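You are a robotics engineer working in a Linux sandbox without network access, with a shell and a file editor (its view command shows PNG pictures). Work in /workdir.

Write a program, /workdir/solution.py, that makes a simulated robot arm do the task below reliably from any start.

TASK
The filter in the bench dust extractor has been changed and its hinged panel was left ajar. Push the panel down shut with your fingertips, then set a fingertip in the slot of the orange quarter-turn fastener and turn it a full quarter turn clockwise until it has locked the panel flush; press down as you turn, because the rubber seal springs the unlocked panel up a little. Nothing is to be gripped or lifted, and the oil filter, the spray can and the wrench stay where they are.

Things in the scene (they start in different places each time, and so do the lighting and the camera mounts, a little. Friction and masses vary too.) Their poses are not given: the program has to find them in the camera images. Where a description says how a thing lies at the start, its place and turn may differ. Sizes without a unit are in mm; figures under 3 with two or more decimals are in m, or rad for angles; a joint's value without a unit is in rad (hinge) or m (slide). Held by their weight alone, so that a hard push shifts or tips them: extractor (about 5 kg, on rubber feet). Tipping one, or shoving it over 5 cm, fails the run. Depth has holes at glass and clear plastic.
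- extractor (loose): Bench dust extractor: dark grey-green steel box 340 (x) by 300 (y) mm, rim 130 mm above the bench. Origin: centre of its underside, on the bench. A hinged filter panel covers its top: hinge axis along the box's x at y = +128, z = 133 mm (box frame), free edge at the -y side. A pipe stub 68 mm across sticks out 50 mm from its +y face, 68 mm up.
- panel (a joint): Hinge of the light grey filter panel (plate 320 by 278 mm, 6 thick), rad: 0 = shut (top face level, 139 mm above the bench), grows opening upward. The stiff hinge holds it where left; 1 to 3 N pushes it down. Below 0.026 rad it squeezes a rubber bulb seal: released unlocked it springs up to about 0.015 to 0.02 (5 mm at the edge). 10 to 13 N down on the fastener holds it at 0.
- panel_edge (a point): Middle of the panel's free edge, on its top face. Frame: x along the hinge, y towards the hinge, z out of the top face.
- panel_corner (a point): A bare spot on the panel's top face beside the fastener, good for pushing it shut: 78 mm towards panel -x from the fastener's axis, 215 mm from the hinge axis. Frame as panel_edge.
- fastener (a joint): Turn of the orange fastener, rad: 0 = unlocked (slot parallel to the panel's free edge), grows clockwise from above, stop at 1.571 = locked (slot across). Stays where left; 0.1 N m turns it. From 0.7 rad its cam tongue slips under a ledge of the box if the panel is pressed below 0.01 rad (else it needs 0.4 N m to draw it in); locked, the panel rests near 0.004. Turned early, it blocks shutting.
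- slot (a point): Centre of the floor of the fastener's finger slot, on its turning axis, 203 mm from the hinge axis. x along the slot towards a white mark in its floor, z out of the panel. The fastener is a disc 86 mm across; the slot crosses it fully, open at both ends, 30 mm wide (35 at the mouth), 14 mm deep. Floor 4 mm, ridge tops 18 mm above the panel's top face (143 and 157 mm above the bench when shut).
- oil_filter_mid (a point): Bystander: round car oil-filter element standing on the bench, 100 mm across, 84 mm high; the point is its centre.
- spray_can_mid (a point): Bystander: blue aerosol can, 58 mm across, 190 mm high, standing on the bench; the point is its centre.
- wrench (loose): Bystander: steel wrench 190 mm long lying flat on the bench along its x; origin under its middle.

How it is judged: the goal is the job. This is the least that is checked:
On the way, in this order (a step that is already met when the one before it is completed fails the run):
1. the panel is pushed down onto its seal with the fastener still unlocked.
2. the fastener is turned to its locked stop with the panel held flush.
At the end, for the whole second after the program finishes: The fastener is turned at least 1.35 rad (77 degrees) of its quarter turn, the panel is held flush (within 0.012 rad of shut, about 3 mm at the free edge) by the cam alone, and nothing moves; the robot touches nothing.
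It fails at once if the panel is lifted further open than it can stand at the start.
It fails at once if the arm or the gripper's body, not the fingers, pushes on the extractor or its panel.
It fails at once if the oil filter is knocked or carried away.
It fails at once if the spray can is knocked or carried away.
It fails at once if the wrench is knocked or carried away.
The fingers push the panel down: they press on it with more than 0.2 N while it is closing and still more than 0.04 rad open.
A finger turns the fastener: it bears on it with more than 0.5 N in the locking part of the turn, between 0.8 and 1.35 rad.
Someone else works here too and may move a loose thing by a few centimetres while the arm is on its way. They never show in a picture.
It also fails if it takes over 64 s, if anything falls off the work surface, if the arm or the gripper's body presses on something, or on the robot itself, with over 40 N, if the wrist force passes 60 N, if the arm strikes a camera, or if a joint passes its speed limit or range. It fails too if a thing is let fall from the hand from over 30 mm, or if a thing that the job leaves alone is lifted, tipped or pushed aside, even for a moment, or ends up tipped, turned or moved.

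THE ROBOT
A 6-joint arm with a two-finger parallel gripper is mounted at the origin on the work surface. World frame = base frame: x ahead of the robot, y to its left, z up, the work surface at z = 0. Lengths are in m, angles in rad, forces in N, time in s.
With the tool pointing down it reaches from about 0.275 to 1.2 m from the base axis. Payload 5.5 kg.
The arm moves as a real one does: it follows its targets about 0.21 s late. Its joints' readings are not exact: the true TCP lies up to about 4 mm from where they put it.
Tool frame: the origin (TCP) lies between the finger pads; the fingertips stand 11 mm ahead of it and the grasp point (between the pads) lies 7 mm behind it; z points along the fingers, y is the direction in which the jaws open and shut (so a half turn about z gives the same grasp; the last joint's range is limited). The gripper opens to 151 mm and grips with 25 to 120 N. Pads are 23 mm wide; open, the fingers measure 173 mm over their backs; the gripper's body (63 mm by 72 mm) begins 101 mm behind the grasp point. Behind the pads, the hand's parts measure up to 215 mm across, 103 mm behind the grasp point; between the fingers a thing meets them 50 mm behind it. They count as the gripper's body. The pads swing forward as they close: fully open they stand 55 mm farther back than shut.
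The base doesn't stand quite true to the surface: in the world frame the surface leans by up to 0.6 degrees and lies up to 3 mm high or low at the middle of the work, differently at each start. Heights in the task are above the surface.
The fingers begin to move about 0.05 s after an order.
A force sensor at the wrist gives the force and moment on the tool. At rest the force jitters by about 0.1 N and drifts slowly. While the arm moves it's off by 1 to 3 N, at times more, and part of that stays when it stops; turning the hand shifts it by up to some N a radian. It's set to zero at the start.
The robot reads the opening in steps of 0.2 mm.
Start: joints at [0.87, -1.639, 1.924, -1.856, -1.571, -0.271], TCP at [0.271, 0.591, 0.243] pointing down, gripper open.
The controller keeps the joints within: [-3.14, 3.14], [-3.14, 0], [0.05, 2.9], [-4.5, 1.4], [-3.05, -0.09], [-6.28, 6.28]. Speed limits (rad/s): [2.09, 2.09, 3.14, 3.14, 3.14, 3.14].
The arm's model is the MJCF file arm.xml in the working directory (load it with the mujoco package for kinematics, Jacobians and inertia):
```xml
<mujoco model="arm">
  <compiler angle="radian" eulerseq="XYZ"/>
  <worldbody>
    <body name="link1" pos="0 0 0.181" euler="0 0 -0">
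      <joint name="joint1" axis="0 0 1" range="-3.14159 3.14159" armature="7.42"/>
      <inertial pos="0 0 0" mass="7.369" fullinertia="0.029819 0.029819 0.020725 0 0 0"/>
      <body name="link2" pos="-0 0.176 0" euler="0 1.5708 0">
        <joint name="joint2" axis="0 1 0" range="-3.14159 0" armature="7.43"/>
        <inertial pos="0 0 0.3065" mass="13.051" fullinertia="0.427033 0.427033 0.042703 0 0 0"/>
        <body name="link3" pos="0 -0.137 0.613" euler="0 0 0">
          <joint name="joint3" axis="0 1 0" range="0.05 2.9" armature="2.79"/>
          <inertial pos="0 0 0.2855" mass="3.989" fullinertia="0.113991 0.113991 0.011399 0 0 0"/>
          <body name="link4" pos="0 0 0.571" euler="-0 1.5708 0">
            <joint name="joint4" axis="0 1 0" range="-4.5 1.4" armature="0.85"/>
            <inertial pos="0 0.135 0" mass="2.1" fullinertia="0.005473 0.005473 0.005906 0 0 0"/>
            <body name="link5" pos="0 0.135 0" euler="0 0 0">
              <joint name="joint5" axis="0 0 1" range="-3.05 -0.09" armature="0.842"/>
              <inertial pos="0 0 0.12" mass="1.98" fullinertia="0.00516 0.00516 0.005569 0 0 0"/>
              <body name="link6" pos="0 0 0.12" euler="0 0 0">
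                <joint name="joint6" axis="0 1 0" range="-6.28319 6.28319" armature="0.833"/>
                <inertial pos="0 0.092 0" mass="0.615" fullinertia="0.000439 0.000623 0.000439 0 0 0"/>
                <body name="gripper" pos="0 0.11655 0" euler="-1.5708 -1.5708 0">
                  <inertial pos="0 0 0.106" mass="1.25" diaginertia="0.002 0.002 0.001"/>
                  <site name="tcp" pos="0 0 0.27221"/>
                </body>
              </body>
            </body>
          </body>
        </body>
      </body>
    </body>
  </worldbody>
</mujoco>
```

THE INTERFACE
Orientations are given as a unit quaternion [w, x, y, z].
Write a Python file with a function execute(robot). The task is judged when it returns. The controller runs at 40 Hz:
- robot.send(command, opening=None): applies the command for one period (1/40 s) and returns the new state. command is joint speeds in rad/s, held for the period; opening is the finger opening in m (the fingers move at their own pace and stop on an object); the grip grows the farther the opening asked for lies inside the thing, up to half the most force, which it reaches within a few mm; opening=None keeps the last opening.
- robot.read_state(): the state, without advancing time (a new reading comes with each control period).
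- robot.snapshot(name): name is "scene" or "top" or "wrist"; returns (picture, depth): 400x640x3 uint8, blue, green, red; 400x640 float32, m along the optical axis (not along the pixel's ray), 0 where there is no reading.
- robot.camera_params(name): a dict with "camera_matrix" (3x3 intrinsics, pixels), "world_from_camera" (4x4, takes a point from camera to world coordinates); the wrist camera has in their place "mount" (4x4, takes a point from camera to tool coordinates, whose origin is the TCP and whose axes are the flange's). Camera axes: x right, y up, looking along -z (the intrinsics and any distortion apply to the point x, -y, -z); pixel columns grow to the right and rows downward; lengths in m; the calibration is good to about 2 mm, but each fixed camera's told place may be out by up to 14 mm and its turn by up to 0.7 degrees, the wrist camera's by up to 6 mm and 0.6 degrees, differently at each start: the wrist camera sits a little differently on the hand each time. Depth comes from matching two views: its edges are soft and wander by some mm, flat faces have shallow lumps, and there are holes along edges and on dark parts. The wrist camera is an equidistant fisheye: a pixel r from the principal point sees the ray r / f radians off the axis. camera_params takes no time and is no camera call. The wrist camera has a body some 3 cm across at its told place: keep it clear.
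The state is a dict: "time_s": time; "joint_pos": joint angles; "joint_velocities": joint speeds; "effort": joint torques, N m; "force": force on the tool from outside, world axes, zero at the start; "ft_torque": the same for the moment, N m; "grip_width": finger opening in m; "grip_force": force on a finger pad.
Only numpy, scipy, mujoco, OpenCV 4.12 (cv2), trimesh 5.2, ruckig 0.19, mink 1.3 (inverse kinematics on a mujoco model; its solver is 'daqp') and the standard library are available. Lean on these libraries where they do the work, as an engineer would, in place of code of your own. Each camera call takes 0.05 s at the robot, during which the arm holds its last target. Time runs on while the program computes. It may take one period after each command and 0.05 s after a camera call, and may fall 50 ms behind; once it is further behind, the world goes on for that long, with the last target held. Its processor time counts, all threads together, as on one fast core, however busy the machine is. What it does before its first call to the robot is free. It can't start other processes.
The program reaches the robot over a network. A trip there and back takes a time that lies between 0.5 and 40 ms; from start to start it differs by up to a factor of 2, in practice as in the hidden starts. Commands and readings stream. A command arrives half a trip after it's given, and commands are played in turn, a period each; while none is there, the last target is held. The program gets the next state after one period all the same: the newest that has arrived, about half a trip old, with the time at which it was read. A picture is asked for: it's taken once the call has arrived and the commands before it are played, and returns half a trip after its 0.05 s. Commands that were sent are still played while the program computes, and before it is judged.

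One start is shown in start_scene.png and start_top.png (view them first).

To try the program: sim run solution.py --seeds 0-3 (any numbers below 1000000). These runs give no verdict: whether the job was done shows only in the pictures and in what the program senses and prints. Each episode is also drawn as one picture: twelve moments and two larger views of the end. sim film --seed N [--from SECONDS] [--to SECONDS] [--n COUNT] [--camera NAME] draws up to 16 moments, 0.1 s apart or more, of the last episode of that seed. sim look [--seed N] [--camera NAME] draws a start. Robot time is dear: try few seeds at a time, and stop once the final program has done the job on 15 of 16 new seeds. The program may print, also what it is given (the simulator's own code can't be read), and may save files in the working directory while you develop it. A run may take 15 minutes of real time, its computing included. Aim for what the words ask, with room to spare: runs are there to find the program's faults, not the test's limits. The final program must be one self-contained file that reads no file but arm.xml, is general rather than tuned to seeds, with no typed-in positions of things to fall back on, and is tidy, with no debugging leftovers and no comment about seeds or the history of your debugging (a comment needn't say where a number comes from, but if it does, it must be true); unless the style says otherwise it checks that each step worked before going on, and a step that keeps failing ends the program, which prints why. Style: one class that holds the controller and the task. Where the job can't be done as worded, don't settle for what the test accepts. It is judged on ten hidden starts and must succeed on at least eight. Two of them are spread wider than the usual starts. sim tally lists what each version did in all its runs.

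View /workdir/start_scene.png

View /workdir/start_top.png

```bash
cd /workdir; ls -la; sim --help; sim run --help; sim film --help; sim look --help; nproc; python -V
```

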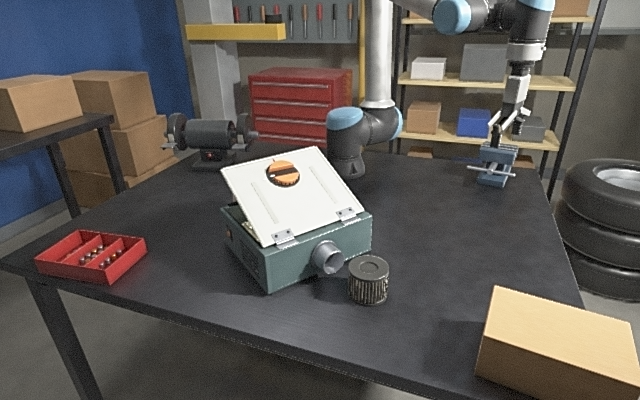

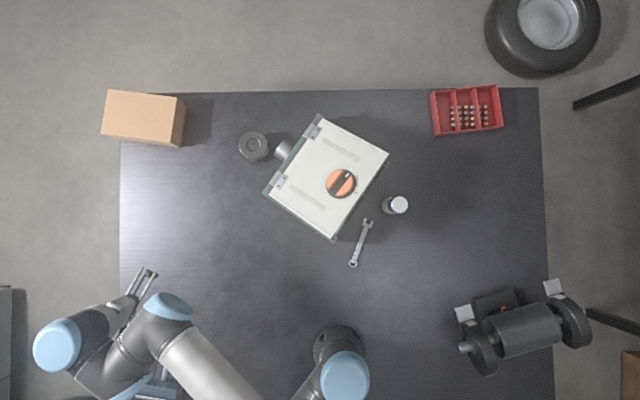

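```text
total 744
drwxr-xr-x  3 agent agent   4096 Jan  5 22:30 .
drwxr-xr-x 23 root  root    4096 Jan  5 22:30 ..
-rw-r--r--  1 agent agent   1917 Jan  1  1970 arm.xml
drwxr-xr-x  2 agent agent   4096 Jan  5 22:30 pics
-rw-r--r--  1 agent agent 414228 Jan  1  1970 start_scene.png
-rw-r--r--  1 agent agent 324075 Jan  1  1970 start_top.png
usage: sim [-h] {run,look,film,tally} ...

positional arguments:
  {run,look,film,tally}

options:
  -h, --help            show this help message and exit
usage: sim run [-h] [--seeds SEEDS] [--film] program

positional arguments:
  program

options:
  -h, --help     show this help message and exit
  --seeds SEEDS
  --film
usage: sim film [-h] [--seed SEED] [--from START] [--to STOP] [--n N]
                [--camera CAMERA]

options:
  -h, --help       show this help message and exit
  --seed SEED
  --from START
  --to STOP
  --n N
  --camera CAMERA
usage: sim look [-h] [--seed SEED] [--camera CAMERA]

options:
  -h, --help       show this help message and exit
  --seed SEED
  --camera CAMERA
4
Python 3.13.15
```

```bash
cd /workdir; mkdir -p data; cat > probe.py <<'E'
import numpy as np, pickle, time, os
def execute(robot):
    d={}
    for n in ("scene","top","wrist"):
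        d[n]=robot.snapshot(n); d[n+"_p"]=robot.camera_params(n)
    d["s"]=robot.read_state()
    for i in range(80):
        s=robot.send(np.zeros(6),0.0)
        if i%10==0: print(s["time_s"],s["grip_width"],s["grip_force"],s["force"])
    d["wrist2"]=robot.snapshot("wrist"); d["scene2"]=robot.snapshot("scene")
    k=len(os.listdir("data"))
    pickle.dump(d,open(f"data/p{k}.pkl","wb"))
    if k==0: print(d["s"],[d[n+"_p"] for n in ("scene","top","wrist")])
E
sim run probe.py --seeds 0; for s in 1 2 3 4 5 6 7 8; do sim look --seed $s --camera top; done; ls pics data
```

```text
seed 0: ran (3.58 s)
  peaks (forces smoothed over 0.04 s; joint_speed as a share of its limit): {'wrist_N': 0.26, 'joint_speed': 0.0}
  printed:
    0.1917 0.150776 0.0 [ 0.09897047  0.03088825 -0.02440332]
    0.4417 0.12426799999999999 0.0 [-0.36843961 -0.06568058 -0.00240898]
    0.6917 0.077832 0.0 [-0.19265247 -0.03034768 -0.1343055 ]
    0.9417 0.037787999999999995 0.0 [-0.13237127 -0.37891707 -0.07277154]
    1.1917 0.000376 0.0 [-0.19782401 -0.18564948  0.04040824]
    1.4417 0.0 0.0 [-0.19397436 -0.04595709 -0.28302781]
    1.6917 0.0 0.0 [ 0.04433049 -0.01991805 -0.22072999]
    1.9417 0.0 0.0 [ 0.1118365   0.08582166 -0.10629326]
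    {'time_s': 0.1667, 'joint_pos': array([ 0.87000045, -1.63869638,  1.92420452, -1.85629478, -1.57079915,
           -0.27099989]), 'joint_velocities': array([ 0.00028189,  0.00436779, -0.00169454, -0.00145703,  0.00184076,
           -0.00033432]), 'effort': array([-3.52316200e-02, -4.05302710e+01, -4.71373631e+01, -4.47615342e+00,
            9.55800809e-03, -2.34045071e-03]), 'force': array([0.14550731, 0.03668052, 0.0428206 ]), 'ft_torque': array([0.00470095, 0.00474867, 0.00472344]), 'grip_force': 0.0, 'grip_width': 0.150776} [{'camera_matrix': array([[383.35290284,   0.        , 315.32612115],
           [  0.        , 383.35290284, 198.32385162],
           [  0.        ,   0.        ,   1.        ]]), 'world_from_camera': array([[-0.37752515, -0.42879075,  0.82073946,  1.49232528],
           [ 0.9258014 , -0.19310324,  0.32496601,  0.46268644],
           [ 0.01914503,  0.88252458,  0.4698764 ,  0.71066626],
           [ 0.        ,  0.        ,  0.        ,  1.        ]])}, {'camera_matrix': array([[380.86782704,   0.        , 316.0223092 ],
           [  0.        , 380.86782704, 191.79093293],
           [  0.        ,   0.        ,   1.        ]]), 'world_from_camera': array([[-0.01303974,  0.99722062, -0.07335526,  0.49391242],
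           [-0.99990572, -0.01332019, -0.00333525,  0.07489833],
           [-0.00430308,  0.07330486,  0.9973003 ,  1.39957813],
           [ 0.        ,  0.        ,  0.        ,  1.        ]])}, {'camera_matrix': array([[309.70691629,   0.        , 322.15773849],
           [  0.        , 309.70691629, 200.91156313],
           [  0.        ,   0.        ,   1.        ]]), 'mount': array([[-6.15760375e-04,  9.32166188e-01,  3.62030135e-01,
             9.99461089e-02],
           [ 9.99999757e-01,  4.56130003e-04,  5.26396125e-04,
            -3.31695305e-03],
           [ 3.25555863e-04,  3.62030371e-01, -9.32166243e-01,
            -2.11905600e-01],
           [ 0.00000000e+00,  0.00000000e+00,  0.00000000e+00,
             1.00000000e+00]])}]
seed 0 drawn, picture: /workdir/pics/film_1_0.png
1 run
picture: /workdir/pics/look_1.png
picture: /workdir/pics/look_2.png
picture: /workdir/pics/look_3.png
picture: /workdir/pics/look_4.png
picture: /workdir/pics/look_5.png
picture: /workdir/pics/look_6.png
picture: /workdir/pics/look_7.png
picture: /workdir/pics/look_8.png
data:
p0.pkl

pics:
film_1_0.png
look_1.png
look_2.png
look_3.png
look_4.png
look_5.png
look_6.png
look_7.png
look_8.png
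```

```bash
cd /workdir; python -c "
import cv2,numpy as np,pickle
I=[cv2.imread(f'pics/look_{i}.png') for i in range(1,9)];print(I[0].shape)
cv2.imwrite('a.png',np.vstack([np.hstack(I[i:i+2]) for i in range(0,8,2)]))
d=pickle.load(open('data/p0.pkl','rb'))
R=[]
for n in ['scene2','top','wrist2']:
  im,z=d[n]; c=cv2.applyColorMap(np.uint8((z*600)%255),cv2.COLORMAP_TURBO);c[z==0]=0;R.append(np.hstack([im,c]))
cv2.imwrite('b.png',np.vstack(R))
"
```

View /workdir/a.png

View /workdir/b.png

View /workdir/pics/film_1_0.png

```text
(400, 640, 3)
```

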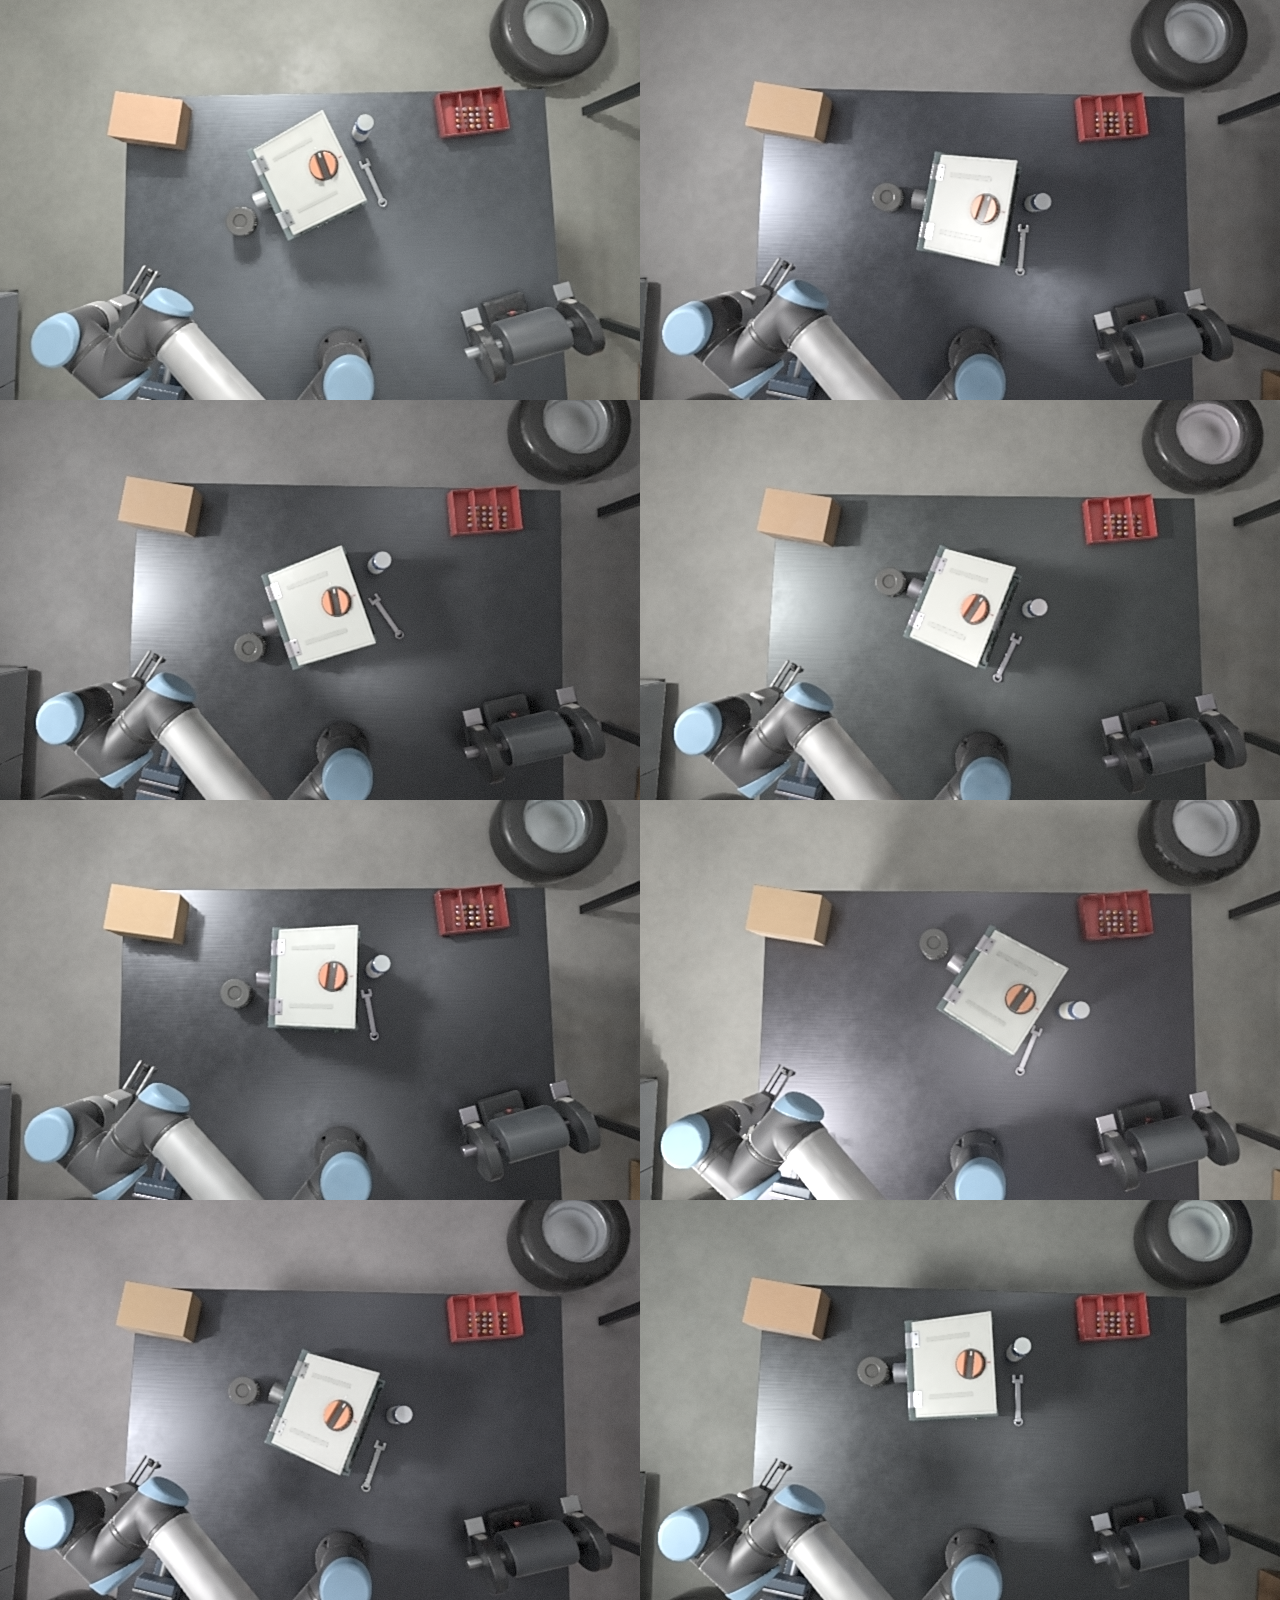

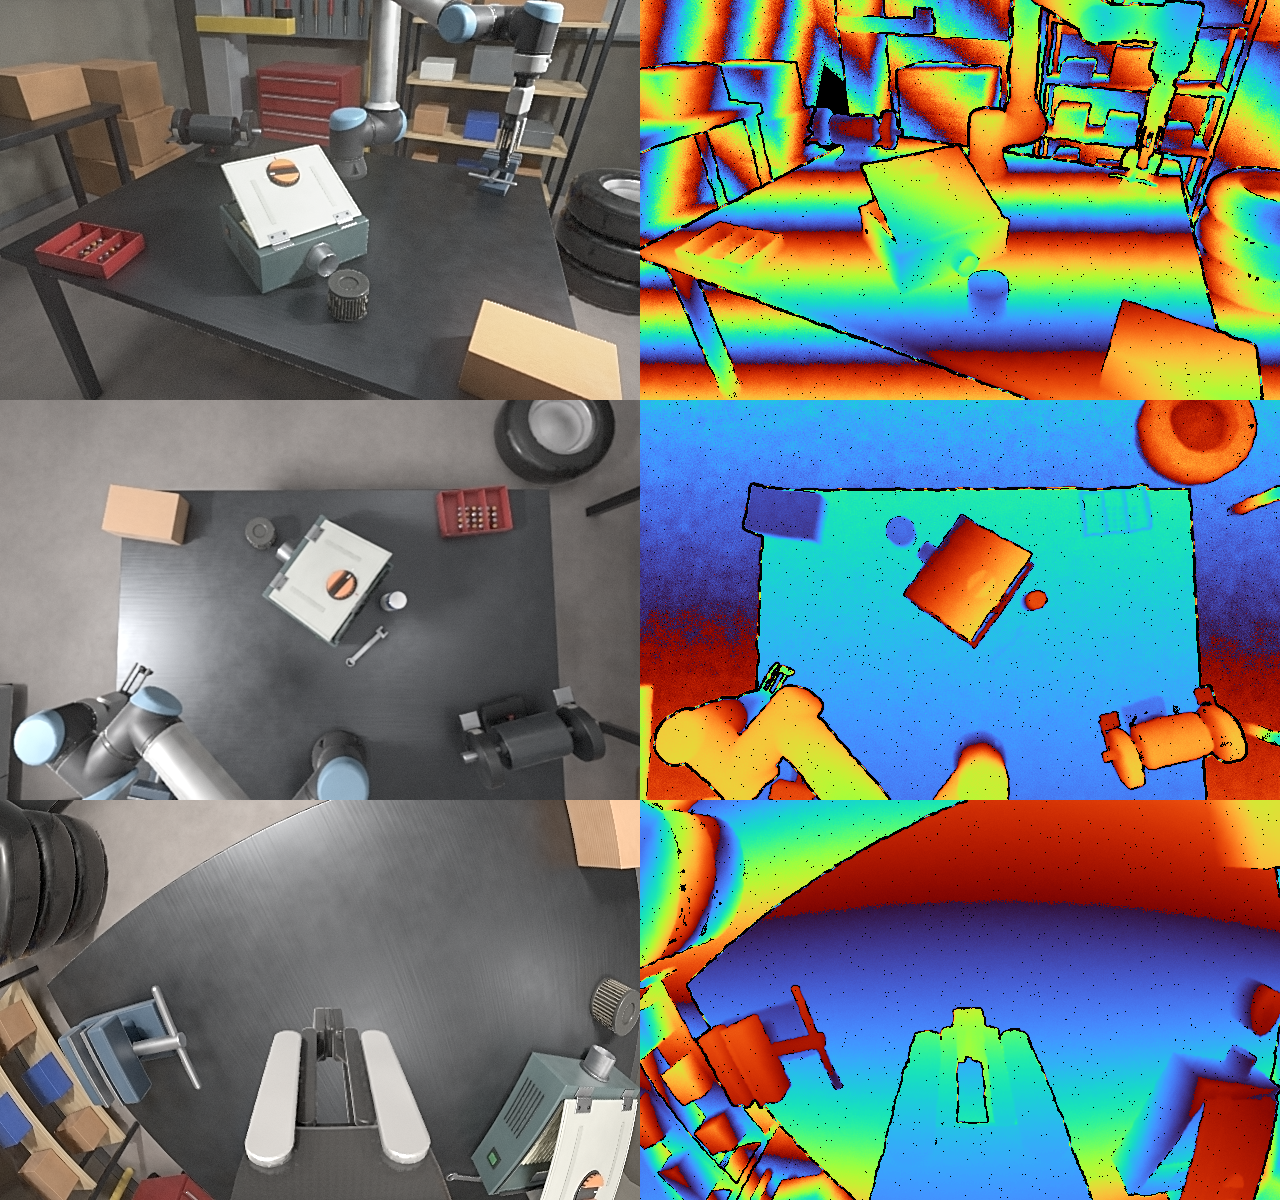

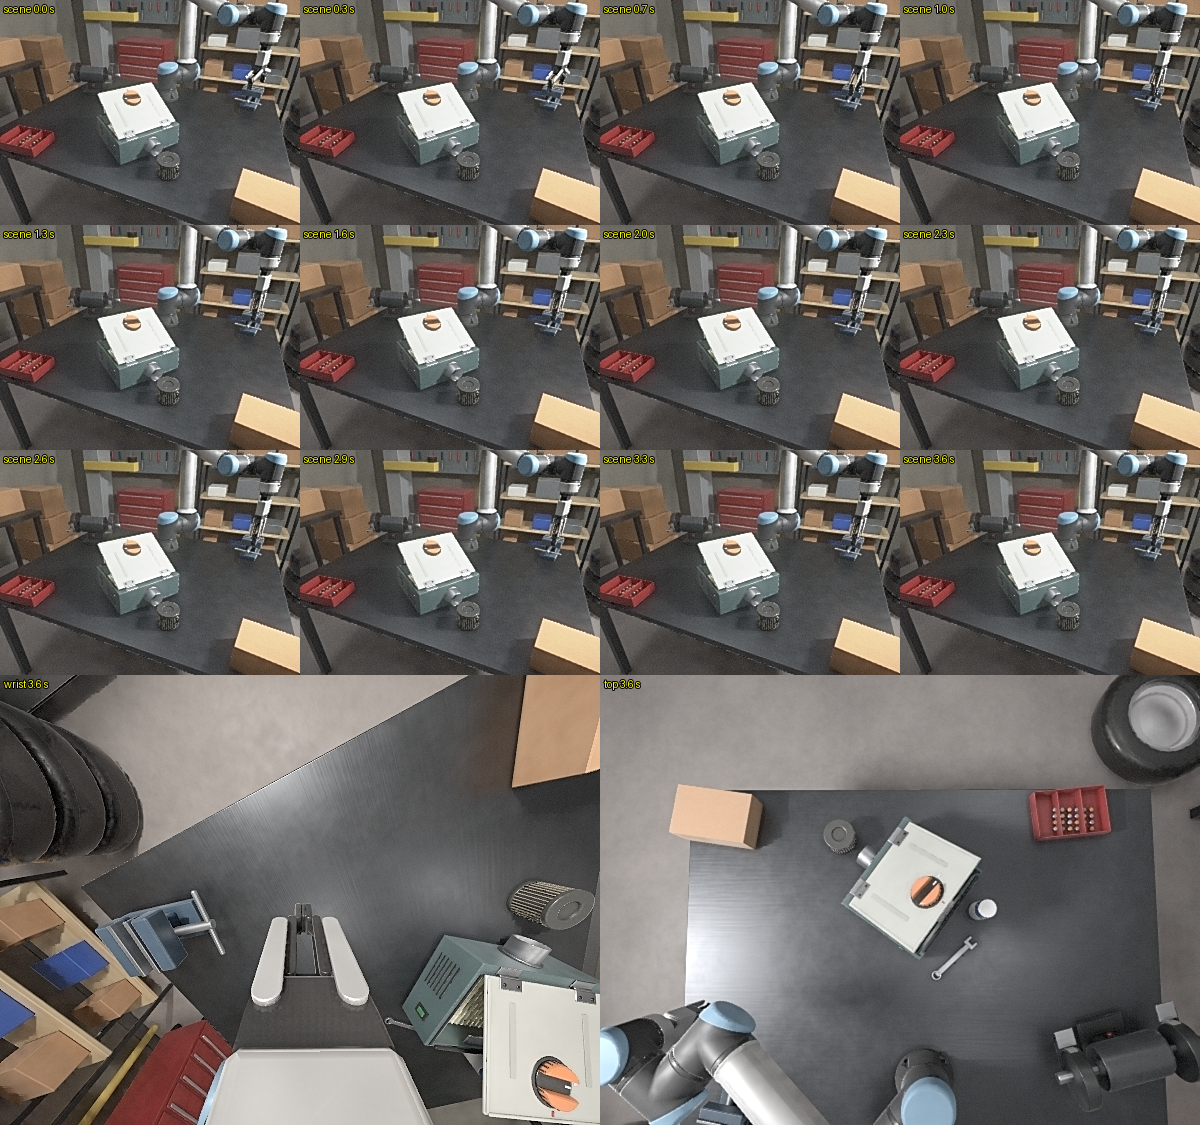

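```bash
cd /workdir; cat > an.py <<'E'
import cv2,numpy as np,pickle
d=pickle.load(open('data/p0.pkl','rb'))
def cloud(z,p,fish):
    K=p['camera_matrix'];v,u=np.mgrid[:400,:640];x=(u-K[0,2])/K[0,0];y=(v-K[1,2])/K[1,1]
    if fish:
        r=np.hypot(x,y)+1e-9;s=np.tan(r)/r;x=x*s;y=y*s
    T=p['mount'] if fish else p['world_from_camera']
    return np.stack([x*z,-y*z,-z],-1)@T[:3,:3].T+T[:3,3]
def plot(P,C,a,b,ca,cb,s=4000):
    I=np.full((600,700,3),(120,60,60),np.uint8)
    for k in range(-30,31):
        x=int(350+(k*.01-ca)*s);cv2.line(I,(x,0),(x,600),(0,200,0) if k==0 else (140,90,90),1)
        y=int(300-(k*.01-cb)*s);cv2.line(I,(0,y),(700,y),(0,200,0) if k==0 else (140,90,90),1)
    for p,c in zip(P,C): cv2.circle(I,(int(350+(p[a]-ca)*s),int(300-(p[b]-cb)*s)),1,[min(255,int(x)*2) for x in c],-1)
    return I
im,z=d['wrist2'];P=cloud(z,d['wrist_p'],1);m=(z>0)&(z<.3)
A=np.hstack([plot(P[m],im[m],1,2,0,-.04),plot(P[m],im[m],0,2,0,-.04)])
B=np.hstack([cv2.resize(im[190:290,240:415],(700,400),interpolation=cv2.INTER_CUBIC),cv2.resize(d['wrist'][0],(700,400))])
cv2.imwrite('a.png',np.vstack([A,B]))
E
python an.py
```

View /workdir/a.png

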